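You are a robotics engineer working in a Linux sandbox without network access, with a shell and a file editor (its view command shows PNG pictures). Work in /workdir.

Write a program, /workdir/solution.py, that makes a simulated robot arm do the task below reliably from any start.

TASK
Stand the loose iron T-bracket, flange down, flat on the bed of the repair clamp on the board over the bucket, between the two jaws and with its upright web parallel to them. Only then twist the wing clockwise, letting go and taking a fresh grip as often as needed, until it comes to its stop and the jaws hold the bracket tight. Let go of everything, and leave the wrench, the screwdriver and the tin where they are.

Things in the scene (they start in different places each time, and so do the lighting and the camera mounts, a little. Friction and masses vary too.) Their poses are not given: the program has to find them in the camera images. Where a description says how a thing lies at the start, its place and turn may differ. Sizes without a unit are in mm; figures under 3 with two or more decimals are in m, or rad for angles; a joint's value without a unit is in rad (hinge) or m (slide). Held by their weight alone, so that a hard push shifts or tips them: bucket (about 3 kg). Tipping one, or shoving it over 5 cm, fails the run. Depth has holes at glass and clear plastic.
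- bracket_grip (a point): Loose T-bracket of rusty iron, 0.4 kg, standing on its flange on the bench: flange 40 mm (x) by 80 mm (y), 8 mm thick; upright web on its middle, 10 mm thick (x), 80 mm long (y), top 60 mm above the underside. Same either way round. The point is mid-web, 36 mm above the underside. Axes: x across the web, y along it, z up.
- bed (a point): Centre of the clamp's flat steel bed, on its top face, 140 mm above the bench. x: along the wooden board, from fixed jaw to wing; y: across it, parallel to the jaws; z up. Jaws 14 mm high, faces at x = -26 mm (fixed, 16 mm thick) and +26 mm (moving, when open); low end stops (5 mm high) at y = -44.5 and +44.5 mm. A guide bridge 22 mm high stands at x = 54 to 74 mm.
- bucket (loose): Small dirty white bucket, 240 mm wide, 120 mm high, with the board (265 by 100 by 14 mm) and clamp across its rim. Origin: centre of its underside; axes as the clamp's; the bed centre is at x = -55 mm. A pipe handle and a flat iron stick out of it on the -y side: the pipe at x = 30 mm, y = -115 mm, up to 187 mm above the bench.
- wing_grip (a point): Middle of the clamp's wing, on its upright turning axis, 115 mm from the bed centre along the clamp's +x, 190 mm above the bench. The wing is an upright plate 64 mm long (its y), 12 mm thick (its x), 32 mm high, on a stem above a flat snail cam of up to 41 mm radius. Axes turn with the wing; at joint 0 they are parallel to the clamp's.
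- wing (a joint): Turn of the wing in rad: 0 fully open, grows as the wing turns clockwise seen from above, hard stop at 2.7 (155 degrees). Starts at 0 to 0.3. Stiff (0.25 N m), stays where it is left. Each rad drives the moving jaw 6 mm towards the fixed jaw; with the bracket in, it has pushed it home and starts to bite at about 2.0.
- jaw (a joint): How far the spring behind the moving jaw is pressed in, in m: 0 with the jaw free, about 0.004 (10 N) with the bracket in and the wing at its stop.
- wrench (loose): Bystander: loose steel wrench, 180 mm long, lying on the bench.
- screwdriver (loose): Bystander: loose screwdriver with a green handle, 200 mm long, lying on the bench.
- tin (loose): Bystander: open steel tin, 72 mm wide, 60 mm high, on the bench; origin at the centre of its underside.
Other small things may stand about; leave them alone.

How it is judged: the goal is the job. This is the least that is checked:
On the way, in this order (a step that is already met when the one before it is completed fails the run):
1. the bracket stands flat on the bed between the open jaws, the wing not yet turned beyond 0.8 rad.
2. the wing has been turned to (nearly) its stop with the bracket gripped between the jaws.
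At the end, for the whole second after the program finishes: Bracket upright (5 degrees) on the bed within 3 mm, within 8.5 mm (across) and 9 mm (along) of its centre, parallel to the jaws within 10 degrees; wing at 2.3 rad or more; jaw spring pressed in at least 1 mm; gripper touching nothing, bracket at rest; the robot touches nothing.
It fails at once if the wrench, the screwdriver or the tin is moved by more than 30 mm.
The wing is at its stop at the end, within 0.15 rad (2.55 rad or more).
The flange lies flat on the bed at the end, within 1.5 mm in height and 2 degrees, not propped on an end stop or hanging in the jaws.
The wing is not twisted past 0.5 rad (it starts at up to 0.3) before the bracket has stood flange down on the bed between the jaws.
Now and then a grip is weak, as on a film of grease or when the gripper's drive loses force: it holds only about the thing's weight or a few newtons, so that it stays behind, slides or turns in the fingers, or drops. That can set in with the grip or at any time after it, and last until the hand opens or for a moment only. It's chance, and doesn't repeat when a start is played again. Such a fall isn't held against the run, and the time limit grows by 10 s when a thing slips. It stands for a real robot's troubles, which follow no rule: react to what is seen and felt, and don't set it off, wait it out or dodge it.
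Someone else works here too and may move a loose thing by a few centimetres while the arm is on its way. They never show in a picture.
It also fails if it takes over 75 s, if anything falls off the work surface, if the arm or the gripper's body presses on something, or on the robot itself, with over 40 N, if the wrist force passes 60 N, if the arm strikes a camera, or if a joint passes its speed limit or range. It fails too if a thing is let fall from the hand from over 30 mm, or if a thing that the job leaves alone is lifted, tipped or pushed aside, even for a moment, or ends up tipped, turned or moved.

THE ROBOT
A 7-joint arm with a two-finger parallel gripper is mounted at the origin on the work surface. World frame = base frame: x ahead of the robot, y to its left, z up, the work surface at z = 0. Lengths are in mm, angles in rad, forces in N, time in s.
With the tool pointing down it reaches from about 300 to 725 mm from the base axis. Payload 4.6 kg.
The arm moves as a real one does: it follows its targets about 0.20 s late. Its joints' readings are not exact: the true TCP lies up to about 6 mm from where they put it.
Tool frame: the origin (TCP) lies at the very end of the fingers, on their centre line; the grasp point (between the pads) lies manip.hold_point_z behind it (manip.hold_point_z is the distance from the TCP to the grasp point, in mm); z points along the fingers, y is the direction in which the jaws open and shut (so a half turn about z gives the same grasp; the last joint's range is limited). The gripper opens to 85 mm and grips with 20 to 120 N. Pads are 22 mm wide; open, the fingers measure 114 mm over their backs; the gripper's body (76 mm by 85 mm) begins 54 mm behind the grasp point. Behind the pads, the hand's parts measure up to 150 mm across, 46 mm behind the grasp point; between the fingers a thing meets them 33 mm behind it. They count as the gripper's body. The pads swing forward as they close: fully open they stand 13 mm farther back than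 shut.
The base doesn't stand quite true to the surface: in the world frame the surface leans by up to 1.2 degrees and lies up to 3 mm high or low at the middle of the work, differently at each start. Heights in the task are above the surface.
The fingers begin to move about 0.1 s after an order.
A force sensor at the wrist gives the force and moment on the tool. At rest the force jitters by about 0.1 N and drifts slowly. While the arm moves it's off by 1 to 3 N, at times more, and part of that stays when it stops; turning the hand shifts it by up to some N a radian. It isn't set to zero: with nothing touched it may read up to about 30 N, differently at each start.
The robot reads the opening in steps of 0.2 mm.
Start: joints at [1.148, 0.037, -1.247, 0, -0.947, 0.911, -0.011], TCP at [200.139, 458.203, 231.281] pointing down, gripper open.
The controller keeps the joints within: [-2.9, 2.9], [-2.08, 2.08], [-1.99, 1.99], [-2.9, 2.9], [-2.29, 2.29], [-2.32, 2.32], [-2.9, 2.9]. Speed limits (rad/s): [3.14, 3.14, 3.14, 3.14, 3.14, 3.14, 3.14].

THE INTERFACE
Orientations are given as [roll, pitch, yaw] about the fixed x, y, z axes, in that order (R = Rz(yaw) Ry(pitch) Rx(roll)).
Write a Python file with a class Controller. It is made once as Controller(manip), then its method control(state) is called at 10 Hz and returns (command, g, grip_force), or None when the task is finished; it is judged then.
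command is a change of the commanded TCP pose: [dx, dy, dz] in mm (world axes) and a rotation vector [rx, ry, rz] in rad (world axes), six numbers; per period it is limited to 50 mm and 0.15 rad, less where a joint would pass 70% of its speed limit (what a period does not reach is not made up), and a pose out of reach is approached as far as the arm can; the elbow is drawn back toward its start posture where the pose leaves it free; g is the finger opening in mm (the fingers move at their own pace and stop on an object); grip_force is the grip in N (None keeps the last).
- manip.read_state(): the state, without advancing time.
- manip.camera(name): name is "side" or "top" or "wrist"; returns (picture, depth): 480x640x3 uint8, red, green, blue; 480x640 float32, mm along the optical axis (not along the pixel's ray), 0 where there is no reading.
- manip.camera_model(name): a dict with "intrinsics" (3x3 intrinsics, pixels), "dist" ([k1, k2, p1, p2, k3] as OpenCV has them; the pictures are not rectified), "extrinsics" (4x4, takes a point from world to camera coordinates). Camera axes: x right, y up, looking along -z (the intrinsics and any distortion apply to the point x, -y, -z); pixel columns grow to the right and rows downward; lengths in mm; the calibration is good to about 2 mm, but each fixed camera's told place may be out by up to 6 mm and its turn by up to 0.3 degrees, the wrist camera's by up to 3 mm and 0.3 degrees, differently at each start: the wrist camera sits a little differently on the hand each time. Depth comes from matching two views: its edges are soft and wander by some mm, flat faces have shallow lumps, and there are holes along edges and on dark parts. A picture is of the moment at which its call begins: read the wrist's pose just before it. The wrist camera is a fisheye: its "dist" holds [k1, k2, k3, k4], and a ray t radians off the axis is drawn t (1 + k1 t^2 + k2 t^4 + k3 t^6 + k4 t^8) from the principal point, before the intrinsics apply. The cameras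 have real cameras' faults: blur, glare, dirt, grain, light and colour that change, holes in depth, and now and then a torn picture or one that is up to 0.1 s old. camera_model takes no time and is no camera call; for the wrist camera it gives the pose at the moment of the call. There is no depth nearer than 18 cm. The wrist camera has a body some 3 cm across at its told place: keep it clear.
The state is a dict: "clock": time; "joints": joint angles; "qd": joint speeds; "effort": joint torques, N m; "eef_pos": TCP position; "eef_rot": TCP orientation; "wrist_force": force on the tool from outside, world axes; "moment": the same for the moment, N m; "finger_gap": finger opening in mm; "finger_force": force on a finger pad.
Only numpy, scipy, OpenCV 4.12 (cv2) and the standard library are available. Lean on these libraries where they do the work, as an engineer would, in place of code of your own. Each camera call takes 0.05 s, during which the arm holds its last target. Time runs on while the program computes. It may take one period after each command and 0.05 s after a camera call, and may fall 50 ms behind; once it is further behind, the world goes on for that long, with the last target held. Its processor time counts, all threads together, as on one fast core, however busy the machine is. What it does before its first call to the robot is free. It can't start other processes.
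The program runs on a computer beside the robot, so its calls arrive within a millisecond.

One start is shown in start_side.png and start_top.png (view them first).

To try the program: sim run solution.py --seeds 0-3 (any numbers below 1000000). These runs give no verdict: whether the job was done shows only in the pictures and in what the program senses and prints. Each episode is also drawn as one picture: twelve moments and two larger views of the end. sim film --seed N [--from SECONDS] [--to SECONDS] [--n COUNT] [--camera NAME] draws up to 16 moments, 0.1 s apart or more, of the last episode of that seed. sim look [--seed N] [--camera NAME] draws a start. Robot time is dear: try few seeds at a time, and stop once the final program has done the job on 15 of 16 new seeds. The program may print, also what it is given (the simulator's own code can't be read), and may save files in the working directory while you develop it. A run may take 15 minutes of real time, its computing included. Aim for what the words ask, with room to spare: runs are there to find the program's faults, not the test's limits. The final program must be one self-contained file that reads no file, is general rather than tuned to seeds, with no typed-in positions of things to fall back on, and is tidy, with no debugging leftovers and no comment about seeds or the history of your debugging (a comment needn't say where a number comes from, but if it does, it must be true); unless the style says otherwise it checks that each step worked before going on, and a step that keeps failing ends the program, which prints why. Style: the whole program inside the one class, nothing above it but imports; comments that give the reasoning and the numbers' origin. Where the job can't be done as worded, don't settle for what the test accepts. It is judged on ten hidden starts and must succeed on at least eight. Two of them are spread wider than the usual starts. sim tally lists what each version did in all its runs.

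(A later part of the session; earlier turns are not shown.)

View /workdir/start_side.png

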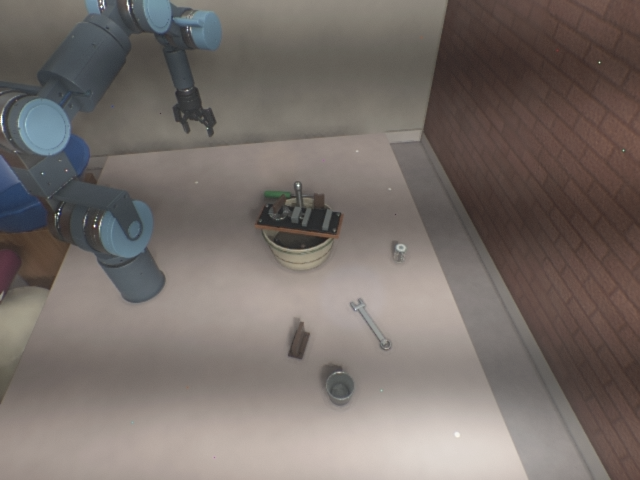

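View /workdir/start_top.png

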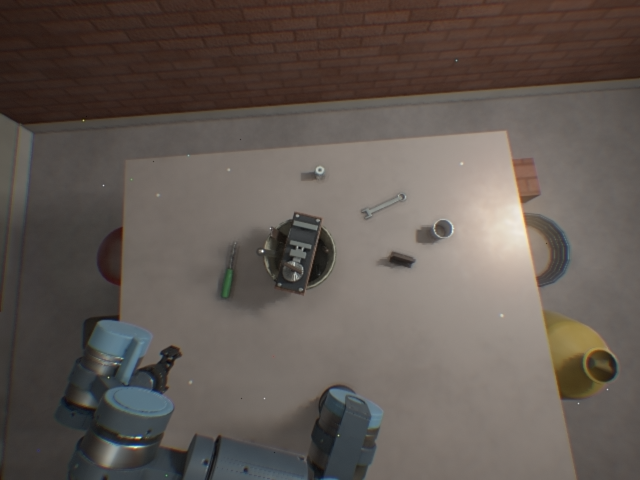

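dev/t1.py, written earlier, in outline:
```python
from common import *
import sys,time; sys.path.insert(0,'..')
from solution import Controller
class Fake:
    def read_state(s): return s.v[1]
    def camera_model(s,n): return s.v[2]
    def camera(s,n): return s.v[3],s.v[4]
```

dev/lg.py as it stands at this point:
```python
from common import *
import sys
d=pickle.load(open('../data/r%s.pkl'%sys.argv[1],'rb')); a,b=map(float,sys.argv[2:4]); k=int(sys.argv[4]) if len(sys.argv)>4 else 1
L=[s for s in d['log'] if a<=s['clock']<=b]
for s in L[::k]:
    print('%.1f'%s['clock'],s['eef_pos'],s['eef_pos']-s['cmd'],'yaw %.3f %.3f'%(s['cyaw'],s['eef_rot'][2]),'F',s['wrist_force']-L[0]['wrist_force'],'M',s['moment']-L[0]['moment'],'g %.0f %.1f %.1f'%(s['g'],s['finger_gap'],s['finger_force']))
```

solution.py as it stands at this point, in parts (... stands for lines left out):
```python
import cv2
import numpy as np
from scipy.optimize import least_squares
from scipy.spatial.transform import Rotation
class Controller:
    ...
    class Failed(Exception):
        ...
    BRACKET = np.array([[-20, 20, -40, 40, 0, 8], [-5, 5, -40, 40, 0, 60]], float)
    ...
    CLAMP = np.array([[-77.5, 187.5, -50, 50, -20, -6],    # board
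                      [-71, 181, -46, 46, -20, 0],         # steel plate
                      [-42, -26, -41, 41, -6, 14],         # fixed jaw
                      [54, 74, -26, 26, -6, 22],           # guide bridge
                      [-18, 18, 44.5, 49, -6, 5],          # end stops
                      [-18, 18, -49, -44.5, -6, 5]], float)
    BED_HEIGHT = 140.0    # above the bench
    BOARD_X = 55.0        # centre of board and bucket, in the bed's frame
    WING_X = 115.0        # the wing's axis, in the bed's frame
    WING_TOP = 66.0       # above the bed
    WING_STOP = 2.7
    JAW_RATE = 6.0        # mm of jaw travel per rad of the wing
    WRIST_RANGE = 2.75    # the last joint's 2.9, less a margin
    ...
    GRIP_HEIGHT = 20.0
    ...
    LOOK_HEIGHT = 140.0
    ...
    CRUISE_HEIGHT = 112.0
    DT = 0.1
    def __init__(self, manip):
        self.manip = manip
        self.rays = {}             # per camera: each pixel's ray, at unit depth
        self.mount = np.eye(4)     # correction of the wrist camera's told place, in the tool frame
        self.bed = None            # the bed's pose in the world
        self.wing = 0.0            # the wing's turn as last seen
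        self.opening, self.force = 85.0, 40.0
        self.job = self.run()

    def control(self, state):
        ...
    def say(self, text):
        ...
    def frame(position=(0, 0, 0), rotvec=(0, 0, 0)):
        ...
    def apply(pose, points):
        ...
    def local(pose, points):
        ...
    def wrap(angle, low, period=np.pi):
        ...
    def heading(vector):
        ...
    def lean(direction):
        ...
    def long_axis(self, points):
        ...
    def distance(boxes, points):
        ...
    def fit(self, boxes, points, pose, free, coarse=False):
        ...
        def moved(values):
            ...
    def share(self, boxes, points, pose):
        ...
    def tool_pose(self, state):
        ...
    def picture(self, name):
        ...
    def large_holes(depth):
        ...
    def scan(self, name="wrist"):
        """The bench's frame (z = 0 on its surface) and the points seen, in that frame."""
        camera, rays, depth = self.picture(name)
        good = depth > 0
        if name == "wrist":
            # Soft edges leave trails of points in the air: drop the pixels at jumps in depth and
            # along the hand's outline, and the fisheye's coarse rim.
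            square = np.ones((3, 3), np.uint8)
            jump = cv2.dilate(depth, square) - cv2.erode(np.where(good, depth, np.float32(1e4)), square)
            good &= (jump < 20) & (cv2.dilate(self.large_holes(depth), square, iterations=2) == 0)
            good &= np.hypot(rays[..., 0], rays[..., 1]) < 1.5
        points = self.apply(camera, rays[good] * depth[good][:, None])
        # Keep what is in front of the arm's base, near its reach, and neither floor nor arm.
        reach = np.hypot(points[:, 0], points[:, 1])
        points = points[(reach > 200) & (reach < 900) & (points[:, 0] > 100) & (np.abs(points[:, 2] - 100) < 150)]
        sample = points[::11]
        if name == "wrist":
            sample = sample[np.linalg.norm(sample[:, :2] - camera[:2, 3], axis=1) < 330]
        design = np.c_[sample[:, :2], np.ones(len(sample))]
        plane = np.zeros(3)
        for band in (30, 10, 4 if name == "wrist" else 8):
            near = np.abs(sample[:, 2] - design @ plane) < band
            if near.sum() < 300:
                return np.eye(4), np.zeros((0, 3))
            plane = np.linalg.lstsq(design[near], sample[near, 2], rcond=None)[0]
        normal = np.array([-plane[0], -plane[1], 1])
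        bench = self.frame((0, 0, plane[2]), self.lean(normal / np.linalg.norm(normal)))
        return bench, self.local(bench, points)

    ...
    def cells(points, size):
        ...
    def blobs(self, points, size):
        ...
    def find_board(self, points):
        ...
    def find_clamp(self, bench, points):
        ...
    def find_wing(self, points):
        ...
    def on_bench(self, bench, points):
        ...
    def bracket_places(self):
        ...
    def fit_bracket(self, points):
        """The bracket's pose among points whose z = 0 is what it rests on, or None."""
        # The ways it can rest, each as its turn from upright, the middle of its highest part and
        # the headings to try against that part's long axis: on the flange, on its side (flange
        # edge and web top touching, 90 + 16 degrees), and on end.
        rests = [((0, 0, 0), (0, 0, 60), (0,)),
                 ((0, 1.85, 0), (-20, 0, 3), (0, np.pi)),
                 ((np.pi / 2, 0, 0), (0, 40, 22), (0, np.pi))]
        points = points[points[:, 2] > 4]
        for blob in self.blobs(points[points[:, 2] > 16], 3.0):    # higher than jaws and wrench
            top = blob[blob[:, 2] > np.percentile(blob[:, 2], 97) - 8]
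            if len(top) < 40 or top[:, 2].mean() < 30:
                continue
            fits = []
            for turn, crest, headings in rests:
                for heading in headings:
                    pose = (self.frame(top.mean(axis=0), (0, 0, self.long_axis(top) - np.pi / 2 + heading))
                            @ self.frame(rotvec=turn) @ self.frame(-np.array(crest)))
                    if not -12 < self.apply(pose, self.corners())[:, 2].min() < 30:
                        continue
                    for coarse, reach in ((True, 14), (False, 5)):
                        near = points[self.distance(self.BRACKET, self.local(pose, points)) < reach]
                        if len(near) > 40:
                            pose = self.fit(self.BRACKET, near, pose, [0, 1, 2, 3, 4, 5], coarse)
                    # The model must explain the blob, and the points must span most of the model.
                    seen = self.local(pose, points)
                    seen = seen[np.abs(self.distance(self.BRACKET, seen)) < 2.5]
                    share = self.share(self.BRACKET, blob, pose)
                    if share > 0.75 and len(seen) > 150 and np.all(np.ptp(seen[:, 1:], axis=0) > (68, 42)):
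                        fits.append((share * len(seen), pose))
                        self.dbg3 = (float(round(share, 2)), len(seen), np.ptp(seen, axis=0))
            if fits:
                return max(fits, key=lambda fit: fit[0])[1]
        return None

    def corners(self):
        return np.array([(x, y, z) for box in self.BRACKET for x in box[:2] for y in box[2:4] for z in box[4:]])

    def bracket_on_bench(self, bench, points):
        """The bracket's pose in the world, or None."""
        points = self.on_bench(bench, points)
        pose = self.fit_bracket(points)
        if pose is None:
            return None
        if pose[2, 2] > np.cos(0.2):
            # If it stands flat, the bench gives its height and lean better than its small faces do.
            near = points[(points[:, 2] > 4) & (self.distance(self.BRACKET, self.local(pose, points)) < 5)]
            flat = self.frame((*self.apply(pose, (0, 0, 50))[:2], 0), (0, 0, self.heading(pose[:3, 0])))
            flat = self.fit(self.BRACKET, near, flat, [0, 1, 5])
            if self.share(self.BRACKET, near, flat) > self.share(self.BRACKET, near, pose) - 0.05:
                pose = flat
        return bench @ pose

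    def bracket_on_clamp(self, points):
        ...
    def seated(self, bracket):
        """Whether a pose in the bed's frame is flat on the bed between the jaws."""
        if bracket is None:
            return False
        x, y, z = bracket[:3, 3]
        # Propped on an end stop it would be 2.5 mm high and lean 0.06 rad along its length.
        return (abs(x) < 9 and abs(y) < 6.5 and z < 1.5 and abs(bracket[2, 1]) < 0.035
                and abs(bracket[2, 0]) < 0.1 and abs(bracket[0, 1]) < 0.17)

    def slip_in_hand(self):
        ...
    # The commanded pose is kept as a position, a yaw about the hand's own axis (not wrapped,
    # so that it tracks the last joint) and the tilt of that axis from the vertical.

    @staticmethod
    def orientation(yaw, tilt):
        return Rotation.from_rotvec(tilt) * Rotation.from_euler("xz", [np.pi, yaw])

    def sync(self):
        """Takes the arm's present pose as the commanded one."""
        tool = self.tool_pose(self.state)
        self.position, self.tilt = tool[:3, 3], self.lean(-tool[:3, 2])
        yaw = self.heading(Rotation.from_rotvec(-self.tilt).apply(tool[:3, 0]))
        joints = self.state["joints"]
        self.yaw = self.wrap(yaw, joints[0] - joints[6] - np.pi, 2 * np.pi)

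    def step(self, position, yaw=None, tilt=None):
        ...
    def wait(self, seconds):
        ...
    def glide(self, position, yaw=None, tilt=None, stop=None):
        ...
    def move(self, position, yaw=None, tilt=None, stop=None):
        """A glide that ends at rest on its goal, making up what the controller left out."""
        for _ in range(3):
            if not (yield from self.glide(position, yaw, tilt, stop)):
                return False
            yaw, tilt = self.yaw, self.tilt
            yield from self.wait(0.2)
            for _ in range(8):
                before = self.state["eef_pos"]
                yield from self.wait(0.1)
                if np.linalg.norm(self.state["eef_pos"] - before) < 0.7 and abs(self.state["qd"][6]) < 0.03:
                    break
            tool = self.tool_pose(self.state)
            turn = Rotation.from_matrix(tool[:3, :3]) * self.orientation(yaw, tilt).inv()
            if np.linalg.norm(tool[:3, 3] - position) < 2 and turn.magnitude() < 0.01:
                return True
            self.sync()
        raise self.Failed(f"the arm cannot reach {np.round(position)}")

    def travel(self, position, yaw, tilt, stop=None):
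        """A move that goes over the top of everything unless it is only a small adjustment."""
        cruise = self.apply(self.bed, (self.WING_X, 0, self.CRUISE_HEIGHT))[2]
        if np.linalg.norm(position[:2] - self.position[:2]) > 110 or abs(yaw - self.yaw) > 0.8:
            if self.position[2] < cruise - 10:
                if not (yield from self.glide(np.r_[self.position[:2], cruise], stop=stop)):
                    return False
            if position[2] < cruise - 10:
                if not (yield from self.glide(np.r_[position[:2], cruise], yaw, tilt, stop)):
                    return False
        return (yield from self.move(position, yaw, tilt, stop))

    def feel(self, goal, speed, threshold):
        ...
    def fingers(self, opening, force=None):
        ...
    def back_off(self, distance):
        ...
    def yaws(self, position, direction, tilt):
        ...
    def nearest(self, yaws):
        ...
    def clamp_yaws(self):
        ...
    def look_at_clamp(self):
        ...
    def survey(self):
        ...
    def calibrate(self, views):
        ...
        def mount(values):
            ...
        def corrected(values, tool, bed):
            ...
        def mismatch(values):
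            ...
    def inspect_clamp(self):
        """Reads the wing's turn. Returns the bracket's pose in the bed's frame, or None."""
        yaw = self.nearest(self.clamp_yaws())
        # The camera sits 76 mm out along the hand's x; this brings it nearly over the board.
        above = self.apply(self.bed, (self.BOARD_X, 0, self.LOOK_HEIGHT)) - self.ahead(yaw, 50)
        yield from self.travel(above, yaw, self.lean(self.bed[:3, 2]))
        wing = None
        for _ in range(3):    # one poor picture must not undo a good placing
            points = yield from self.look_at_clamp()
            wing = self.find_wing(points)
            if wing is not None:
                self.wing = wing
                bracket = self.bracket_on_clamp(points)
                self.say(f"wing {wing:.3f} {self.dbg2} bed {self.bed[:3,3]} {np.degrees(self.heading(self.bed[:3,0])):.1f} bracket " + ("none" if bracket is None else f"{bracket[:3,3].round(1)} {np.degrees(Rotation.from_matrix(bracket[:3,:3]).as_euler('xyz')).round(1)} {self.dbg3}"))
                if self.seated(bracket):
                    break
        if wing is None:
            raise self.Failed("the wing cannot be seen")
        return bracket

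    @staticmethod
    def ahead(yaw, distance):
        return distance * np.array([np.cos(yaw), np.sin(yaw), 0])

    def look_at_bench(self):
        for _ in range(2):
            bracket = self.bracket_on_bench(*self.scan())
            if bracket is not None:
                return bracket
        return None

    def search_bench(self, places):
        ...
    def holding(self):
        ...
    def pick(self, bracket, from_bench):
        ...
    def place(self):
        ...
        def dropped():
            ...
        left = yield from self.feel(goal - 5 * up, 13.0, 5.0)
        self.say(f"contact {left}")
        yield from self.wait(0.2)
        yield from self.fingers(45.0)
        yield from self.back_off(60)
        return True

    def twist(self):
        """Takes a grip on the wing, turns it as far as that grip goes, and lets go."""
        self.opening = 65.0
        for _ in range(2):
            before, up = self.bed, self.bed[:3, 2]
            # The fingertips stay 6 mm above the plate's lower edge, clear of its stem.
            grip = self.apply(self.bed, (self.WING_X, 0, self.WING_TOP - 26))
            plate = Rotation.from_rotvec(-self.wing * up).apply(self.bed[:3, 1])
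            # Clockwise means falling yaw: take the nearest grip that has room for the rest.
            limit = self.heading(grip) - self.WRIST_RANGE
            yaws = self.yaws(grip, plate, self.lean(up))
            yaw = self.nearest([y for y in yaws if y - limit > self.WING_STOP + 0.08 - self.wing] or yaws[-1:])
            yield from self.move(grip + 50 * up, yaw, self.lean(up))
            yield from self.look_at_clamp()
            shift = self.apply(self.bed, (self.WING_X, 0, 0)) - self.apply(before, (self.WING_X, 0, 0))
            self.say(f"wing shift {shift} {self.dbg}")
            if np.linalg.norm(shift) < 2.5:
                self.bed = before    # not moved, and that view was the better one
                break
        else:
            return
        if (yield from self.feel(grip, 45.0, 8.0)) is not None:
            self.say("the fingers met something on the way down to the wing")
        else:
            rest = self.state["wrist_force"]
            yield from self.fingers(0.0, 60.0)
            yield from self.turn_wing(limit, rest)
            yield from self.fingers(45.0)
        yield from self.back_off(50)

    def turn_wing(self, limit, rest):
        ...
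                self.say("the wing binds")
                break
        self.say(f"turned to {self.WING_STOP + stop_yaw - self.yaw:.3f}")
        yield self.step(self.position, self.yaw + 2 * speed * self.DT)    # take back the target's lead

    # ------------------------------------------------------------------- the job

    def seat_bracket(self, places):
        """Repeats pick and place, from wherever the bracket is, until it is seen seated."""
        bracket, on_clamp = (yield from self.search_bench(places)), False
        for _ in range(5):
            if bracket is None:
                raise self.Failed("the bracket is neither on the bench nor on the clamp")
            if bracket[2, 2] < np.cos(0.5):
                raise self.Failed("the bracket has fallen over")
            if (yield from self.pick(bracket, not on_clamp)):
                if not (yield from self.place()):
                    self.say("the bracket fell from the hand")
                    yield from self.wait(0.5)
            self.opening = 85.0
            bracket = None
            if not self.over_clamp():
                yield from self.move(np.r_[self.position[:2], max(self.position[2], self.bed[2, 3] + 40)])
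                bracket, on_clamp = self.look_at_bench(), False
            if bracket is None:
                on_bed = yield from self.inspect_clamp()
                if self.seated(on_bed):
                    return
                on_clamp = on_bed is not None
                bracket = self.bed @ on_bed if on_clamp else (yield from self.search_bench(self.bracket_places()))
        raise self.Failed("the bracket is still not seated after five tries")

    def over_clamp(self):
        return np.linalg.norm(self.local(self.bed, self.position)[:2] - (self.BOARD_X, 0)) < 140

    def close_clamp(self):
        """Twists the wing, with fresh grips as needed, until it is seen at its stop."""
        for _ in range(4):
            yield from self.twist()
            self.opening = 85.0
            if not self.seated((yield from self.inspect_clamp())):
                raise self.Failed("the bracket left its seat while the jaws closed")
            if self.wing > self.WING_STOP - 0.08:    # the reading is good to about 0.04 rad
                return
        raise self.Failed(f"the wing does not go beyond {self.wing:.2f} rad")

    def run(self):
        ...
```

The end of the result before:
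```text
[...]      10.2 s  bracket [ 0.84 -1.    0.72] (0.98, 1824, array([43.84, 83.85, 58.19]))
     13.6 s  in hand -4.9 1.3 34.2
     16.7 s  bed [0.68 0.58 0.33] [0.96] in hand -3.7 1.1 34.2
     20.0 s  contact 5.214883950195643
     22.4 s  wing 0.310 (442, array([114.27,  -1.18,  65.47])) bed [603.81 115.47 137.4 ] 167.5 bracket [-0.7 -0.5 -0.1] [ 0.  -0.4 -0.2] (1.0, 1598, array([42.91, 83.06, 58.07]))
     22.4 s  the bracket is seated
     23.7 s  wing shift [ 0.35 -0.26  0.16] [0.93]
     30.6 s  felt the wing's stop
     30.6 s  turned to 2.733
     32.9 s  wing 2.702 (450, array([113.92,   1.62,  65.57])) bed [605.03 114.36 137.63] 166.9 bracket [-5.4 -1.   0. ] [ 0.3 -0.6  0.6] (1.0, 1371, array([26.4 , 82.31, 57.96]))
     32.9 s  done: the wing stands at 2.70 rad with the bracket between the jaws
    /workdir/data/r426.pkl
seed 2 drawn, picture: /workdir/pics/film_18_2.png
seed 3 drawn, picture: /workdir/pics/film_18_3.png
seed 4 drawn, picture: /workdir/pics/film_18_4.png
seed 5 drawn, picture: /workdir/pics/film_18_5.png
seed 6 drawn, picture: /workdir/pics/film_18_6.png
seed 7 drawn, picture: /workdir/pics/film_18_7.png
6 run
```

```bash
cd /workdir; cat > dev/mk.sh <<'E'
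#!/bin/bash
# mk.sh name : builds dev/f_name.py = wrap.py + fault snippet from stdin
cat /workdir/dev/wrap.py > /workdir/dev/f_$1.py; cat >> /workdir/dev/f_$1.py
E
chmod +x dev/mk.sh; dev/mk.sh drop <<'E'
W=Controller
class Controller(W):
    t0=None
    def place(s):
        if s.t0 is None:
            s.t0=s.state['clock']+{785:0.5,237:1.9,58:1.5,720:3.4}.get(int(abs(s.log[0]['wrist_force'][0]*100)),1.5); print('inject at',s.t0)
        return (yield from super().place())
    def control(s,st):
        r=super().control(st)
        if r and s.t0 and 0<=st['clock']-s.t0<0.25: r=(r[0],13.0,r[2])
        return r
E
sim run dev/f_drop.py --seeds 0-3
```

```text
seed 0: ran (42.69 s, 0.29 s of it while the program computed)
  peaks (forces smoothed over 0.04 s; joint_speed as a share of its limit): {'wrist_N': 16.95, 'joint_speed': 0.55}
  printed:
      6.6 s  mount [ 2.55 -0.93 -0.33  0.2 ] 1.53 [0.95]
      9.5 s  bracket [-0.3  -1.76 -0.26] (0.99, 1877, array([43.49, 83.41, 58.1 ]))
     13.0 s  in hand -4.7 0.8 34.0
    inject at 13.475
     13.9 s  the bracket fell from the hand
     16.3 s  bracket [ 0.76 -1.27 -0.32] (0.98, 1863, array([42.91, 83.39, 57.79]))
     19.7 s  in hand -3.3 0.4 34.0
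     22.4 s  bed [-0.34 -0.4  -0.04] [0.96] in hand -2.6 0.1 34.0
     25.7 s  contact 5.354379499222111
     28.0 s  wing 0.131 (465, array([113.51,   1.7 ,  65.  ])) bed [644.68  88.36 139.63] 158.0 bracket [-0.8 -0.6 -0.2] [ 0.3 -0.5  0.8] (0.99, 1686, array([43.75, 83.64, 57.74]))
     28.0 s  the bracket is seated
     31.7 s  wing shift [ 0.27 -0.35 -0.57] [0.92]
     38.9 s  felt the wing's stop
     38.9 s  turned to 2.739
     41.2 s  wing 2.677 (412, array([113.92,   1.2 ,  65.12])) bed [644.7   86.98 139.37] 156.8 bracket [-5.  -0.8 -0.2] [ 0.1 -0.4  1.3] (1.0, 1526, array([25.75, 83.88, 57.47]))
     41.2 s  done: the wing stands at 2.68 rad with the bracket between the jaws
    /workdir/data/r785.pkl
seed 1: ran (18.41 s, 0.06 s of it while the program computed)
  peaks (forces smoothed over 0.04 s; joint_speed as a share of its limit): {'wrist_N': 12.4, 'joint_speed': 0.44}
  printed:
      6.3 s  mount [ 2.39  1.84 -0.05  0.26] 1.34 [0.95]
     10.3 s  bracket [ 1.02 -0.2   0.74] (1.0, 1759, array([43.99, 84.16, 58.11]))
     13.7 s  in hand -4.2 0.9 34.1
    inject at 15.6083
     16.1 s  the bracket fell from the hand
     17.1 s  giving up: the bracket has fallen over
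    /workdir/data/r237.pkl
seed 2: ran (22.57 s, 0.17 s of it while the program computed)
  peaks (forces smoothed over 0.04 s; joint_speed as a share of its limit): {'wrist_N': 10.13, 'joint_speed': 0.58}; upsets: ['bracket was moved 19 mm at 8.6 s']
  printed:
      6.1 s  mount [ 3.48 -0.72  0.34  0.12] 0.39 [0.96]
      9.3 s  bracket [19.69  2.55  0.34] (0.99, 1844, array([42.78, 83.62, 57.51]))
     10.1 s  bracket [-0.02  0.21  0.07] (0.98, 1846, array([42.39, 82.82, 57.58]))
     13.5 s  in hand -5.8 0.4 34.0
    inject at 15.0167
     15.5 s  the bracket fell from the hand
     17.2 s  wing 0.055 (460, array([113.95,   0.17,  65.25])) bed [499.37 148.46 135.34] 161.5 bracket none
     17.2 s  wing 0.051 (475, array([113.84,   0.72,  65.24])) bed [499.29 148.29 135.33] 161.2 bracket none
     17.2 s  wing 0.063 (474, array([114.03,   0.44,  65.32])) bed [499.35 148.65 135.28] 161.5 bracket none
     21.3 s  giving up: the arm cannot reach [842.  30. 251.]
    /workdir/data/r58.pkl
seed 3: ran (34.02 s, 0.27 s of it while the program computed)
  peaks (forces smoothed over 0.04 s; joint_speed as a share of its limit): {'wrist_N': 21.47, 'joint_speed': 0.46}; upsets: ['bracket was moved 25 mm at 7.6 s']
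  printed:
      6.7 s  mount [ 1.24 -0.27 -0.15  0.22] 0.68 [0.95]
      9.7 s  bracket [ 0.98  0.   -0.05] (0.99, 1840, array([42.04, 82.4 , 57.81]))
     13.2 s  in hand -0.8 0.4 34.0
    inject at 16.5583
     15.8 s  bed [0.09 0.31 0.16] [0.94] in hand 3.4 0.1 42.0
     17.1 s  contact 33.48158299997835
     19.3 s  wing 0.086 (417, array([113.93,   1.13,  65.16])) bed [606.81  43.64 134.63] -176.1 bracket [-0.8 -2.6 -0.2] [ 0.1 -0.5  0.8] (1.0, 1555, array([42.62, 80.82, 57.8 ]))
     19.3 s  the bracket is seated
     23.1 s  wing shift [ 0.1   0.89 -0.3 ] [0.92]
     30.3 s  felt the wing's stop
     30.3 s  turned to 2.727
     32.6 s  wing 2.716 (462, array([113.5 ,   1.6 ,  65.37])) bed [607.44  43.34 134.58] -176.2 bracket [-5.8 -2.4 -0.1] [ 0.1  0.1 -0.2] (1.0, 1444, array([26.53, 82.21, 57.17]))
     32.6 s  done: the wing stands at 2.72 rad with the bracket between the jaws
    /workdir/data/r720.pkl
seed 0 drawn, picture: /workdir/pics/film_22_0.png
seed 1 drawn, picture: /workdir/pics/film_22_1.png
seed 2 drawn, picture: /workdir/pics/film_22_2.png
seed 3 drawn, picture: /workdir/pics/film_22_3.png
4 run
```

```bash
cd /workdir; sim film --seed 1 --from 15.4 --to 17 --n 8 --camera side; sim film --seed 2 --from 14.8 --to 16.4 --n 8 --camera side; cd dev; cat > t4.py <<'E'
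from t1 import *
o=[]
for n,i in(('237',-1),('58',-3)):
    d=pickle.load(open('../data/r%s.pkl'%n,'rb')); m=Fake(); c=Controller(m); c.bed=d['bed']; c.mount=d['mount']
    v=m.v=d['views'][i]; T=c.bracket_on_bench(*c.scan()); print(T,getattr(c,'dbg3',0))
    P=cloud(v[2],v[4],1); o.append(np.hstack([v[3][...,::-1],hcol(P[...,2],v[4]>0,-10,200)]))
cv2.imwrite('../pics/a.png',np.vstack(o))
E
python3 t4.py; python3 lg.py 720 15.8 18
```

View /workdir/pics/a.png

```text
picture: /workdir/pics/part_0_1.png
picture: /workdir/pics/part_1_2.png
[[  0.19   0.71  -0.67 519.16]
 [  0.2   -0.7   -0.69 -89.54]
 [ -0.96  -0.01  -0.28  16.94]
 [  0.     0.     0.     1.  ]] (0.93, 1203, array([40.16, 84.32, 64.78]))
[[  0.27  -0.24  -0.93 427.14]
 [ -0.03  -0.97   0.24 -21.99]
 [ -0.96  -0.04  -0.27  14.37]
 [  0.     0.     0.     1.  ]] (0.95, 650, array([39.11, 74.1 , 63.69]))
15.8 [605.34  43.68 246.73] [-0.21 -0.23  0.28] yaw -1.500 -1.501 F [0. 0. 0.] M [0. 0. 0.] g 0 9.5 42.0
16.0 [605.56  43.93 246.74] [-0.06  0.03  4.59] yaw -1.500 -1.500 F [0.24 0.1  0.08] M [0.01 0.01 0.  ] g 0 9.5 42.0
16.1 [605.75  43.97 244.68] [-0.07  0.09 14.32] yaw -1.500 -1.500 F [-0.47  0.13 -0.09] M [ 0.01  0.01 -0.  ] g 0 9.5 42.0
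16.2 [606.26  43.99 237.54] [ 0.17  0.13 23.28] yaw -1.499 -1.500 F [ 0.44 -0.17  0.96] M [0.   0.01 0.  ] g 0 9.5 42.0
16.3 [606.64  44.02 225.74] [ 0.28  0.18 27.58] yaw -1.499 -1.500 F [ 0.11 -0.1   1.03] M [0.01 0.01 0.  ] g 0 9.5 42.0
16.4 [606.67  44.03 211.39] [ 0.11  0.21 25.01] yaw -1.498 -1.500 F [-1.33 -0.38  0.04] M [0.02 0.01 0.01] g 0 9.5 42.0
16.5 [606.38  44.03 198.01] [-0.25  0.22 15.94] yaw -1.498 -1.499 F [-0.81 -0.29 -0.46] M [0.01 0.01 0.01] g 0 9.5 42.0
16.6 [606.1   44.01 188.95] [-0.53  0.2   6.89] yaw -1.498 -1.499 F [-0.25  0.17 -0.17] M [0.01 0.03 0.01] g 0 9.5 42.0
16.7 [606.4   44.04 184.88] [-0.22  0.22  2.81] yaw -1.498 -1.498 F [-0.06 -0.4   0.13] M [0.   0.01 0.  ] g 0 9.5 42.0
16.8 [606.84  44.06 183.7 ] [0.22 0.24 1.63] yaw -1.498 -1.498 F [-0.28  0.04  2.79] M [0.   0.01 0.  ] g 0 13.0 0.0
16.9 [606.99  44.06 183.14] [0.36 0.25 1.07] yaw -1.498 -1.498 F [-0.05  0.34  2.9 ] M [0.01 0.02 0.  ] g 0 13.0 0.0
17.0 [607.1   44.06 183.11] [0.46 0.24 2.34] yaw -1.498 -1.498 F [-2.32 -0.06 11.56] M [-0.02  0.42  0.01] g 0 9.0 36.7
17.1 [607.19  44.08 183.11] [0.58 0.27 0.  ] yaw -1.498 -1.498 F [-3.54 -0.06 14.24] M [-0.06  0.71  0.01] g 0 9.0 37.1
17.2 [607.23  44.07 183.12] [0.62 0.26 0.01] yaw -1.498 -1.498 F [-3.66 -0.3  14.09] M [-0.03  0.71  0.  ] g 0 9.0 37.1
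17.3 [607.24  44.09 183.13] [0.62 0.28 0.02] yaw -1.498 -1.498 F [-1.79  0.19  6.24] M [-0.02  0.38  0.01] g 0 9.0 36.1
17.4 [607.16  44.08 183.18] [0.54 0.27 0.07] yaw -1.498 -1.498 F [0.12 0.08 1.2 ] M [ 0.   -0.03  0.01] g 45 9.0 35.4
17.5 [607.15  44.06 183.37] [0.53 0.25 0.27] yaw -1.498 -1.498 F [-0.19  0.02  3.03] M [0.   0.02 0.  ] g 45 22.2 0.0
17.6 [607.03  43.97 183.42] [0.41 0.16 0.32] yaw -1.498 -1.498 F [-0.19  0.08  3.12] M [0.   0.02 0.01] g 45 37.2 0.0
17.7 [606.91  43.92 183.4 ] [0.3  0.11 0.3 ] yaw -1.498 -1.498 F [-0.07  0.2   2.93] M [-0.    0.02  0.  ] g 45 45.0 0.0
17.8 [606.85  43.95 183.37] [0.24 0.14 0.27] yaw -1.498 -1.498 F [-0.2   0.33  2.91] M [0.01 0.01 0.01] g 45 45.0 0.0
17.9 [606.75  43.94 183.57] [ 0.2   0.15 -5.27] yaw -1.498 -1.498 F [-0.5   0.2   2.45] M [0.   0.01 0.  ] g 45 45.0 0.0
```

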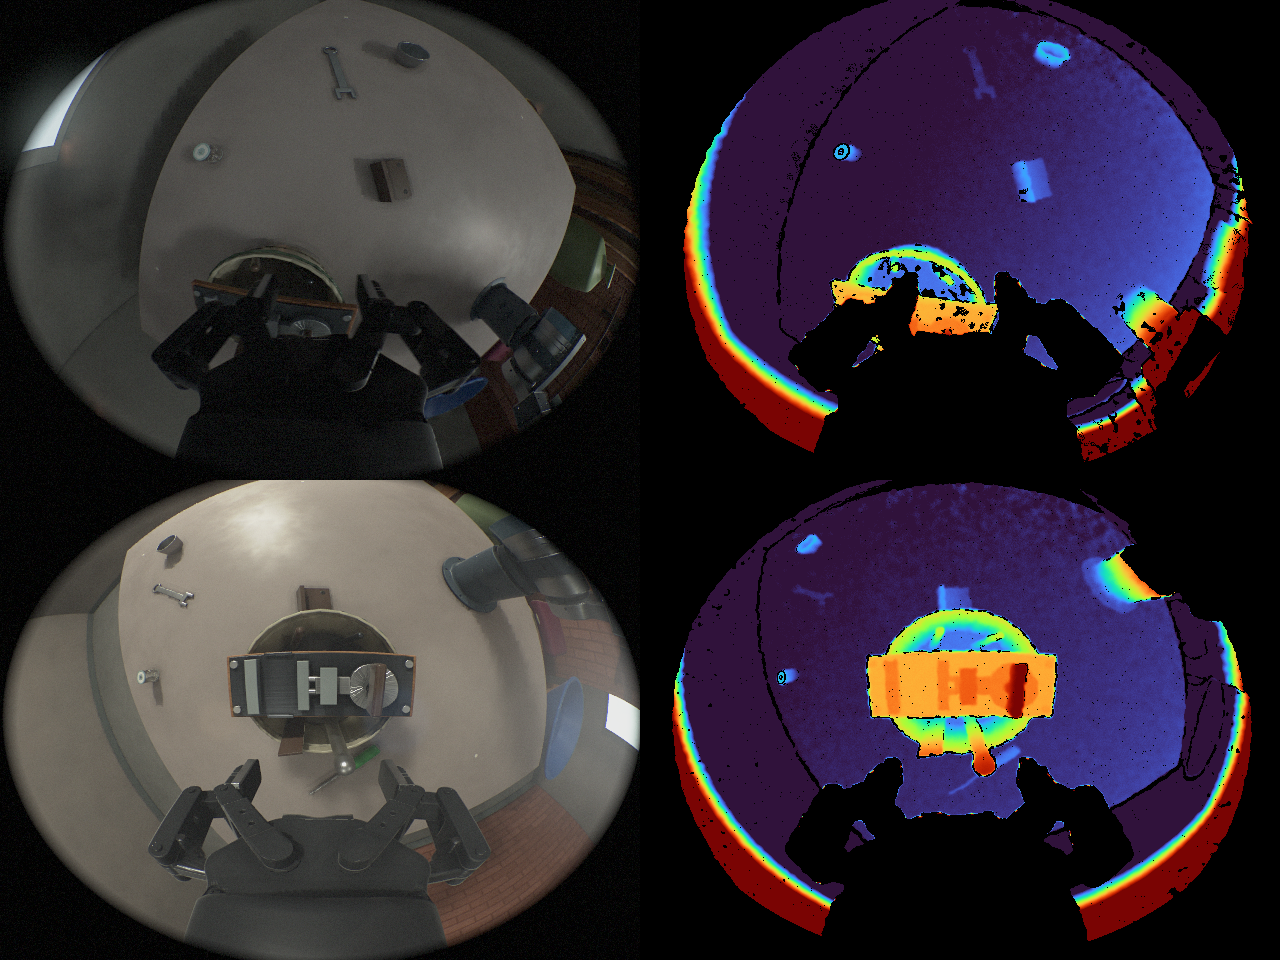

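```bash
cd /workdir; python3 - <<'E'
s=open('solution.py').read()
def rep(a,b):
    global s
    assert s.count(a)==1,a
    s=s.replace(a,b)
def between(a,b,new):
    global s
    i=s.index(a); j=s.index(b,i); s=s[:i]+new+s[j:]

rep('''    DT = 0.1
''','''    # The ways the bracket can rest, as turns from upright. On its side it lies on a flange edge
    # and the web's top: 90 degrees and atan(15 / 52) more.
    RESTS = {"flange": (0, 0, 0), "side": (0, 1.85, 0), "end": (np.pi / 2, 0, 0)}
    # Grips in the bracket's frame: TCP, direction of the fingers, direction in which they shut,
    # thickness held, opening on the way in. At 80 mm the pads end 11 mm short of the TCP.
    WEB_GRIP = ((0, 0, GRIP_HEIGHT), (0, 0, -1), (1, 0, 0), 10, 55)
    # From above, to move a fallen bracket. On its side there are two, crosswise to each other,
    # so that one of them has room beside the bucket: the flange's raised edge, or both ends.
    CARRY_GRIPS = {"side": [((-9, 0, 4), (1, 0, 0), (0, 0, 1), 8, 30),
                            ((19, 0, 28), (0.961, 0, 0.277), (0, 1, 0), 80, 85)],
                   "end": [((0, 10, 34), (0, -1, 0), (1, 0, 0), 10, 40)]}
    # Slanted, near the centre of mass, to stand it up: the hand leans 45 degrees one way before
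    # and as far the other way after, which keeps the camera off the bench. With each, the turn
    # from upright at which the bracket is let go; it tips back only beyond 0.72 rad.
    RIGHTING_GRIPS = {"side": (((12, 0, 15.5), (0.875, 0, -0.485), (0, 1, 0), 80, 85), (0, 0.27, 0)),
                      "end": (((0, 8, 26), (0, -0.707, -0.707), (1, 0, 0), 10, 40), (0, 0, 0))}
    DT = 0.1
''')
rep('''        self.opening, self.force = 85.0, 40.0
''','''        self.seen = []             # wrist scans, thinned: x, y, z in the world and height
        self.trail = []            # every pose in which the bracket has been seen
        self.opening, self.force = 85.0, 35.0
''')
rep('''        return bench, self.local(bench, points)
''','''        levelled = self.local(bench, points)
        if name == "wrist":
            self.seen.append(np.c_[points[::3], levelled[::3, 2]])
        return bench, levelled
''')
between("        # The ways it can rest, each as","        points = points[points[:, 2] > 4]",'''        # For each way of resting: the middle of its highest part, and the headings to try
        # against that part's long axis.
        crests = {"flange": ((0, 0, 60), (0,)), "side": ((-20, 0, 3), (0, np.pi)), "end": ((0, 40, 22), (0, np.pi))}
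''')
rep("for turn, crest, headings in rests:","for rest, (crest, headings) in crests.items():")
rep("@ self.frame(rotvec=turn) @ self.frame(-np.array(crest)))","@ self.frame(rotvec=self.RESTS[rest]) @ self.frame(-np.array(crest)))")
rep("if not -12 < self.apply(pose, self.corners())[:, 2].min() < 30:","if not -12 < self.lowest(pose) < 30:")
between("    def corners(self):","    def bracket_on_bench",'''    def lowest(self, bracket):
        corners = [(x, y, z) for box in self.BRACKET for x in box[:2] for y in box[2:4] for z in box[4:]]
        return self.apply(bracket, corners)[:, 2].min()

    def rest_of(self, bracket):
        """How the bracket rests, and its pose with the same side down as in RESTS."""
        up = bracket[2, :3]
        if up[2] > np.cos(0.6):
            return "flange", bracket
        rest, wrong_way = ("side", up[0] > 0) if abs(up[0]) > abs(up[1]) else ("end", up[1] < 0)
        return rest, bracket @ self.frame(rotvec=(0, 0, np.pi * wrong_way))

''')
rep('''    def travel(self, position, yaw, tilt, stop=None):
        """A move that goes over the top of everything unless it is only a small adjustment."""
        cruise = self.apply(self.bed, (self.WING_X, 0, self.CRUISE_HEIGHT))[2]
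''','''    def travel(self, position, yaw, tilt, stop=None, higher=0):
        """A move that goes over the top of everything unless it is only a small adjustment."""
        cruise = self.apply(self.bed, (self.WING_X, 0, self.CRUISE_HEIGHT + higher))[2]
''')
rep('''        tool = self.tool_pose(self.state)
        self.position, self.tilt = tool[:3, 3], self.lean(-tool[:3, 2])
        yaw = self.heading(Rotation.from_rotvec(-self.tilt).apply(tool[:3, 0]))
        joints = self.state["joints"]
        self.yaw = self.wrap(yaw, joints[0] - joints[6] - np.pi, 2 * np.pi)
''','''        self.position, self.yaw, self.tilt = self.split(self.tool_pose(self.state))
''')
rep('''    def sync(self):''','''    def split(self, hand):
        """Position, yaw and tilt of a pose. The last joint is at 0 with the yaw pointing outward."""
        tilt = self.lean(-hand[:3, 2])
        yaw = self.heading(Rotation.from_rotvec(-tilt).apply(hand[:3, 0]))
        return hand[:3, 3], self.wrap(yaw, self.heading(hand[:3, 3]) - np.pi, 2 * np.pi), tilt

    def turn_to(self, hand):
        """How far the hand must turn to reach a pose; infinite beyond the last joint's range."""
        position, yaw, _ = self.split(hand)
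        return abs(yaw - self.yaw) if abs(yaw - self.heading(position)) <= self.WRIST_RANGE else np.inf

    def sync(self):''')

between("    def look_at_bench(self):","    def twist(self):",'''    def over_clamp(self, position):
        return np.linalg.norm(self.local(self.bed, position)[:2] - (self.BOARD_X, 0)) < 140

    def look_at_bracket(self, on_clamp=False):
        """The bracket's pose in the world as seen from where the hand is, or None."""
        for _ in range(2):
            if on_clamp:
                on_bed = self.bracket_on_clamp((yield from self.look_at_clamp()))
                bracket = None if on_bed is None else self.bed @ on_bed
            else:
                bracket = self.bracket_on_bench(*self.scan())
            if bracket is not None:
                self.trail.append(bracket)
                return bracket
        return None

    def search_bench(self, places):
        """Visits the likeliest places in reach until the wrist camera recognises the bracket."""
        for place in [place for place in places if 280 < np.linalg.norm(place[:2, 3]) < 740][:3]:
            tilt = self.lean(place[:3, 2])
            yaw = self.nearest(self.yaws(place[:3, 3], place[:3, 1], tilt))
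            # From cruising height, which is safe whatever the thing turns out to be.
            above = self.apply(place, (0, 0, self.BED_HEIGHT + self.CRUISE_HEIGHT)) - self.ahead(yaw, 30)
            reach = np.linalg.norm(above[:2])
            above[:2] *= np.clip(reach, 330, 690) / reach
            yield from self.travel(above, yaw, tilt)
            bracket = yield from self.look_at_bracket()
            if bracket is not None:
                return bracket
        return None

    def relocate(self, near):
        """Finds the bracket after it has left the hand near a position, or returns None."""
        self.opening = 85.0
        # If it is on the bench, it is below that position or, from over the bucket, beside that.
        x, y, _ = self.local(self.bed, near) - (self.BOARD_X, 0, 0)
        outward = max(1, 190 / max(np.hypot(x, y), 1))
        below = self.bed @ self.frame((self.BOARD_X + x * outward, y * outward, -self.BED_HEIGHT))
        for on_clamp in (True, False) if self.over_clamp(near) else (False, True):
            if on_clamp:
                on_bed = yield from self.inspect_clamp()
                bracket = (yield from self.look_at_bracket()) if on_bed is None else self.bed @ on_bed
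            else:
                bracket = yield from self.search_bench([below])
            if bracket is not None:
                return bracket
        return (yield from self.search_bench(self.bracket_places()))

    # ------------------------------------------------------------------- handling

    def obstacles(self, margin):
        """What the wrist camera has seen standing up, less the places where the bracket was."""
        points = np.vstack(self.seen)
        points = points[points[:, 3] > 6]
        for bracket in self.trail:
            points = points[self.distance(self.BRACKET, self.local(bracket, points[:, :3])) > margin]
        # Stray depth readings come singly.
        _, cell, count = np.unique(np.floor(points[:, :3] / 12) @ (1, 1e3, 1e6), return_inverse=True, return_counts=True)
        return points[count[cell] >= 4]

    def clearance(self, hand, opening, obstacles):
        """Room around the hand on its way in along its axis, counted up to 15 mm."""
        fingers, linkage = opening / 2 + 15, 63 + opening / 7    # 57 and 75 mm when fully open
        swept = np.array([[-11, 11, -fingers, fingers, -400, -13],
                          [-20, 20, -linkage, linkage, -400, -50],
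                          [-40, 40, -43, 43, -400, -72],     # body
                          [58, 94, -16, 20, -400, -122]])    # camera
        room = np.sort(self.distance(swept, self.local(hand, obstacles[:, :3])))
        return min(room[4], 15) if len(room) > 4 else 15

    def choose_grip(self, bracket, grips):
        """Of the grips, each either way round, the one with most room and then least turning."""
        obstacles = self.obstacles(12)
        options = []
        for rank, grip in enumerate(grips):
            tcp, along, across, _, opening = grip
            for sign in (1, -1):
                held = self.frame(tcp, Rotation.align_vectors([along, sign * np.array(across)],
                                                              [(0, 0, 1), (0, 1, 0)])[0].as_rotvec())
                hand = bracket @ held
                room = self.clearance(hand, opening, obstacles)
                if room > -10:
                    options.append((self.turn_to(hand) + 3 * rank - room, held, grip, room))
        cost, held, grip, room = min(options, key=lambda option: option[0], default=(np.inf, None, None, None))
        if np.isinf(cost):
            raise self.Failed("there is no room for the hand at the bracket")
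        self.dbg4 = room
        return held, grip

    def holding(self, thickness=10):
        return abs(self.state["finger_gap"] - thickness) < 3.5

    def take(self, bracket, grips):
        """Closes the fingers on the bracket. Returns the grip, or None with the hand drawn back.

        The grip is given as the hand's pose in the bracket's frame, and the thickness held.
        """
        rest, on_clamp = self.rest_of(bracket)[0], self.over_clamp(bracket[:3, 3]) and bracket[2, 3] > 100
        held, (*_, thickness, self.opening) = self.choose_grip(bracket, grips)
        for _ in range(3):
            # Look again from as near as the camera has depth on all of it: it may have been moved.
            yield from self.travel(*self.split(bracket @ held @ self.frame((0, 0, -85))))
            seen = yield from self.look_at_bracket(on_clamp)
            if seen is None or self.rest_of(seen)[0] != rest:
                return None
            self.say(f"bracket {rest} {self.local(bracket, seen[:3,3]).round(2)} {self.dbg3} room {self.dbg4:.0f}")
            bracket = self.rest_of(seen)[1]
            held, (*_, thickness, self.opening) = self.choose_grip(bracket, grips)
            hand = bracket @ held
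            if np.linalg.norm(self.local(hand, self.position)[:2]) < 8 and self.turn_to(hand) < 0.2:
                break
        else:
            return None
        # Gripping across the 80 mm leaves only 2.5 mm a side, so that is lined up at rest.
        approach = self.move if thickness > 50 else self.glide
        yield from approach(*self.split(hand @ self.frame((0, 0, -48))))
        left = yield from self.feel(hand[:3, 3], 25.0 if rest != "flange" else 45.0, 8.0)
        if left is None or left < 4:    # the camera's heights may be 3 mm out
            if left is not None:
                yield from self.back_off(2)
            yield from self.fingers(0.0, 35.0 if rest == "flange" else 70.0)
            if self.holding(thickness):
                return held, thickness
            self.say(f"the fingers closed to {self.state['finger_gap']:.0f} mm, not to {thickness}")
            yield from self.fingers(85.0 if thickness > 50 else 40.0)
        else:
            self.say("the fingers met something on the way to the bracket")
        yield from self.back_off(70)
        return None

    def set_down(self, goal, thickness=10):
        """Lowers the bracket until it rests on something, lets go and draws back."""
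        # Contact is stiff, about 25 N/mm, so this is slow.
        left = yield from self.feel(goal - (0, 0, 5), 13.0, 5.0)
        self.say(f"contact {left}")
        yield from self.wait(0.2)
        yield from self.fingers(min(thickness + 35.0, 85.0))
        yield from self.back_off(60)

    def pick(self, bracket):
        """Takes the standing bracket by its web and lifts it. True if it came along firmly."""
        if (yield from self.take(bracket, [self.WEB_GRIP])) is None:
            return False
        start = self.position
        yield from self.move(start + (0, 0, 70))
        if not self.holding():
            self.say("the bracket stayed behind")
            return False
        slide, shift = self.slip_in_hand()
        self.say(f"in hand {slide:.1f} {shift:.1f} {self.state['finger_force']:.1f}")
        # A sound grip reads up to 7 mm high, as holes in depth are a little too wide, and within 1.5 along.
        if slide < 7 and abs(shift) < 3.5 and self.state["finger_force"] > self.force / 2:
            return True
        self.say("the grip is weak or the bracket has slipped: setting it down for a fresh grip")
        yield from self.move(start + (0, 0, 14 + np.clip(slide, 0, 40)))
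        yield from self.set_down(start)
        return False

    def place(self):
        """Carries the bracket to the bed and lets go of it there, unless it falls on the way."""
        def dropped():
            return not self.holding()

        above = self.apply(self.bed, (0, 0, self.CRUISE_HEIGHT))
        if (yield from self.travel(above, self.nearest(self.clamp_yaws()), self.lean(self.bed[:3, 2]), dropped)):
            before = self.bed
            yield from self.look_at_clamp()
            slide, shift = self.slip_in_hand()
            self.say(f"bed {self.local(before, self.bed[:3,3]).round(2)} {self.dbg} in hand {slide:.1f} {shift:.1f} {self.state['finger_force']:.1f}")
            yaw, up = self.nearest(self.clamp_yaws()), self.bed[:3, 2]
            # Aim at the middle of the gap, which the wing's first turn has narrowed a little.
            goal = self.apply(self.bed, (-self.JAW_RATE * self.wing / 2, 0, self.GRIP_HEIGHT))
            if abs(shift) > 2.5:
                goal -= self.ahead(yaw, np.clip(shift, -10, 10))
            # The slow part starts 10 mm over the jaws, however low the bracket hangs by now.
            if (yield from self.move(goal + (24 + np.clip(slide, 0, 40)) * up, yaw, self.lean(up), dropped)):
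                yield from self.set_down(goal)
                return
        self.say("the bracket fell from the hand")

    def free_spot(self, near):
        """A frame on the bench, x pointing outward, with room to stand the bracket up."""
        obstacles, everything = self.obstacles(35), np.vstack(self.seen)
        outline = cv2.convexHull(np.float32(everything[np.abs(everything[:, 3]) < 4, :2]))
        bench = self.bed @ self.frame((0, 0, -self.BED_HEIGHT))
        spots = []
        for radius in (450, 490, 530):    # the arm can lean the hand both ways in mid-reach
            for azimuth in np.radians(np.arange(-66, 67, 4)):
                position = self.ahead(azimuth, radius)
                position[2] -= self.local(bench, position)[2]
                spot = self.frame(position, self.lean(bench[:3, 2])) @ self.frame(rotvec=(0, 0, azimuth))
                x, y, _ = np.abs(self.local(spot, obstacles[:, :3])).T
                # The leaning hand is lowest at its camera, up to 180 mm out, and rises beyond.
                headroom = np.where(x < 90, 0, 15 + 0.6 * np.maximum(x - 180, 0))
                blocking = (obstacles[:, 3] > headroom) & (y < 100 + obstacles[:, 3] / 3)
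                if blocking.sum() < 5 and cv2.pointPolygonTest(outline, tuple(position[:2]), True) > 70:
                    spots.append(spot)
        if not spots:
            raise self.Failed("there is no free place to stand the fallen bracket up")
        return min(spots, key=lambda spot: np.linalg.norm(spot[:2, 3] - near[:2]))

    def resting(self, spot, turn):
        """The bracket's pose when turned from upright and just touching the bench at a spot."""
        pose = self.frame(rotvec=turn)
        pose[:2, 3] = -self.apply(pose, (0, 0, 23))[:2]    # centre of mass over the spot
        pose[2, 3] = -self.lowest(pose)
        return spot @ pose

    def stand_up(self, bracket):
        """Moves a fallen bracket to a free spot and turns it onto its flange there.

        Returns its pose as expected or seen afterwards, or None if it must be searched for.
        """
        rest, bracket = self.rest_of(bracket)
        self.say(f"the bracket lies on its {rest}: standing it up")
        spot = self.free_spot(bracket[:3, 3])
        # It must lie with the web pointing to or from the base, so that the hand leans in the
        # arm's own plane.
        if np.linalg.norm(bracket[:2, 3] - spot[:2, 3]) > 45 or abs(bracket[:3, 2] @ spot[:3, 1]) > 0.2:
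            grip = yield from self.take(bracket, self.CARRY_GRIPS[rest])
            if grip is None:
                return None
            held, thickness = grip
            headings = (0, np.pi) if rest == "side" else (np.pi / 2, -np.pi / 2)
            bracket = min((self.resting(spot @ self.frame(rotvec=(0, 0, heading)), self.RESTS[rest])
                           for heading in headings), key=lambda pose: self.turn_to(pose @ held))
            goal, yaw, tilt = self.split(bracket @ held)
            yield from self.glide(self.position + (0, 0, 40))
            if not (yield from self.travel(goal + (0, 0, 14), yaw, tilt, lambda: not self.holding(thickness), higher=30)):
                return None
            yield from self.set_down(goal, thickness)
            self.trail.append(bracket)
        slanted, release = self.RIGHTING_GRIPS[rest]
        grip = yield from self.take(bracket, [slanted])
        if grip is None:
            return None
        held, thickness = grip
        lying = spot[:3, :3].T @ self.rest_of(self.trail[-1])[1][:3, :3]
        heading = self.heading((lying @ Rotation.from_rotvec(self.RESTS[rest]).as_matrix().T)[:, 0])
        turned = spot @ self.frame(rotvec=(0, 0, heading))
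        goal, yaw, tilt = self.split(self.resting(turned, release) @ held)
        yield from self.glide(self.position + (0, 0, 35))
        yield from self.glide(goal + (0, 0, 45), yaw, tilt)
        yield from self.move(goal + (0, 0, 12))
        yield from self.set_down(goal, thickness)
        yield from self.glide(self.position + (0, 0, 50))
        return self.resting(turned, self.RESTS["flange"])

''')
between("    def seat_bracket(self","    def close_clamp",'''    def seat_bracket(self, places):
        """Repeats pick and place, from wherever the bracket is, until it is seen seated."""
        bracket = yield from self.search_bench(places)
        for _ in range(6):
            if bracket is None:
                raise self.Failed("the bracket is neither on the bench nor on the clamp")
            if self.rest_of(bracket)[0] != "flange":
                bracket = yield from self.stand_up(bracket)
            else:
                if (yield from self.pick(bracket)):
                    yield from self.place()
                bracket = None
            if bracket is None:
                bracket = yield from self.relocate(self.state["eef_pos"])
                if bracket is not None and self.seated(np.linalg.inv(self.bed) @ bracket):
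                    return
        raise self.Failed("the bracket is still not seated after six tries")

''')
rep("and z < 1.5 and","and abs(z) < 1.5 and")
rep('''        # Clockwise''' .replace('        #','            #'),'''            # Clockwise''')
rep('''                bracket = self.bracket_on_clamp(points)
''','''                bracket = self.bracket_on_clamp(points)
                if bracket is not None:
                    self.trail.append(self.bed @ bracket)
''')
open('solution.py','w').write(s)
E
dev/mk.sh drop <<'E'
W=Controller
class Controller(W):
    t0=None
    def place(s):
        if s.t0 is None:
            s.t0=s.state['clock']+{785:1.3,237:1.9,58:1.5,720:2.0}.get(int(abs(s.log[0]['wrist_force'][0]*100)),1.5); print('inject at',s.t0)
        return (yield from super().place())
    def control(s,st):
        r=super().control(st)
        if r and s.t0 and 0<=st['clock']-s.t0<0.25: r=(r[0],13.0,r[2])
        return r
E
sim run dev/f_drop.py --seeds 1-2
```

```text
seed 1: ran (32.3 s, 0.1 s of it while the program computed)
  peaks (forces smoothed over 0.04 s; joint_speed as a share of its limit): {'wrist_N': 21.33, 'joint_speed': 0.7}
  printed:
      6.3 s  mount [ 2.51  1.82 -0.04  0.25] 0.85 [0.96]
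     10.2 s  bracket flange [1.52 0.41 0.68] (0.99, 1753, array([42.38, 83.25, 57.85])) room 15
     13.7 s  in hand -3.6 0.5 34.1
    inject at 15.55
     16.0 s  the bracket fell from the hand
     16.9 s  the bracket lies on its end: standing it up
     19.6 s  bracket end [-1.62  0.21  7.44] (1.0, 1009, array([41.15, 78.09, 64.01])) room 15
     25.8 s  contact 4.29032727579699
     31.0 s  giving up: the arm cannot reach [384. -67. 107.]
    /workdir/data/r237.pkl
seed 2: ran (45.53 s, 0.43 s of it while the program computed)
  peaks (forces smoothed over 0.04 s; joint_speed as a share of its limit): {'wrist_N': 22.53, 'joint_speed': 0.45}; upsets: ['bracket was moved 19 mm at 8.6 s']
  printed:
      6.1 s  mount [ 3.66 -0.95  0.33  0.11] 0.87 [0.97]
      9.3 s  bracket flange [19.8   2.98  0.34] (0.99, 1832, array([42.25, 83.09, 57.92])) room 15
     10.1 s  bracket flange [-0.09  0.09  0.09] (0.98, 1841, array([42.27, 82.18, 58.03])) room 15
     13.6 s  in hand -7.1 1.5 34.0
    inject at 15.0667
     15.5 s  the bracket fell from the hand
     16.7 s  wing 0.056 (467, array([114.08,  -0.03,  65.33])) bed [499.64 148.07 135.33] 161.2 bracket none
     16.7 s  wing 0.060 (464, array([113.69,   0.58,  65.24])) bed [499.34 148.17 135.29] 161.2 bracket none
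     16.7 s  wing 0.052 (476, array([113.99,   0.51,  65.23])) bed [499.81 148.48 135.29] 161.4 bracket none
     19.3 s  bracket flange [ 2.65 -0.66 -0.43] (1.0, 1870, array([43.14, 84.  , 57.55])) room -4
     22.8 s  in hand -5.0 0.8 34.0
     25.2 s  bed [ 0.17 -0.19 -0.02] [0.96] in hand -4.0 0.2 34.0
     28.5 s  contact 5.301270757398569
     30.8 s  wing 0.057 (474, array([113.87,   1.42,  65.15])) bed [499.54 148.84 135.4 ] 161.4 bracket [-1.6 -0.   0. ] [-0.1  0.2  0.4] (1.0, 1666, array([42.86, 82.88, 57.68]))
     30.8 s  the bracket is seated
     34.5 s  wing shift [-0.09  0.21 -0.13] [0.93]
     41.8 s  felt the wing's stop
     41.8 s  turned to 2.732
     44.1 s  wing 2.689 (432, array([112.94,   2.9 ,  65.29])) bed [499.91 147.5  135.34] 160.5 bracket [-5.4  0.  -0.2] [-0.  -1.   0.4] (0.99, 1599, array([26.74, 83.66, 58.12]))
     44.1 s  done: the wing stands at 2.69 rad with the bracket between the jaws
    /workdir/data/r58.pkl
seed 1 drawn, picture: /workdir/pics/film_24_1.png
seed 2 drawn, picture: /workdir/pics/film_24_2.png
2 run
```

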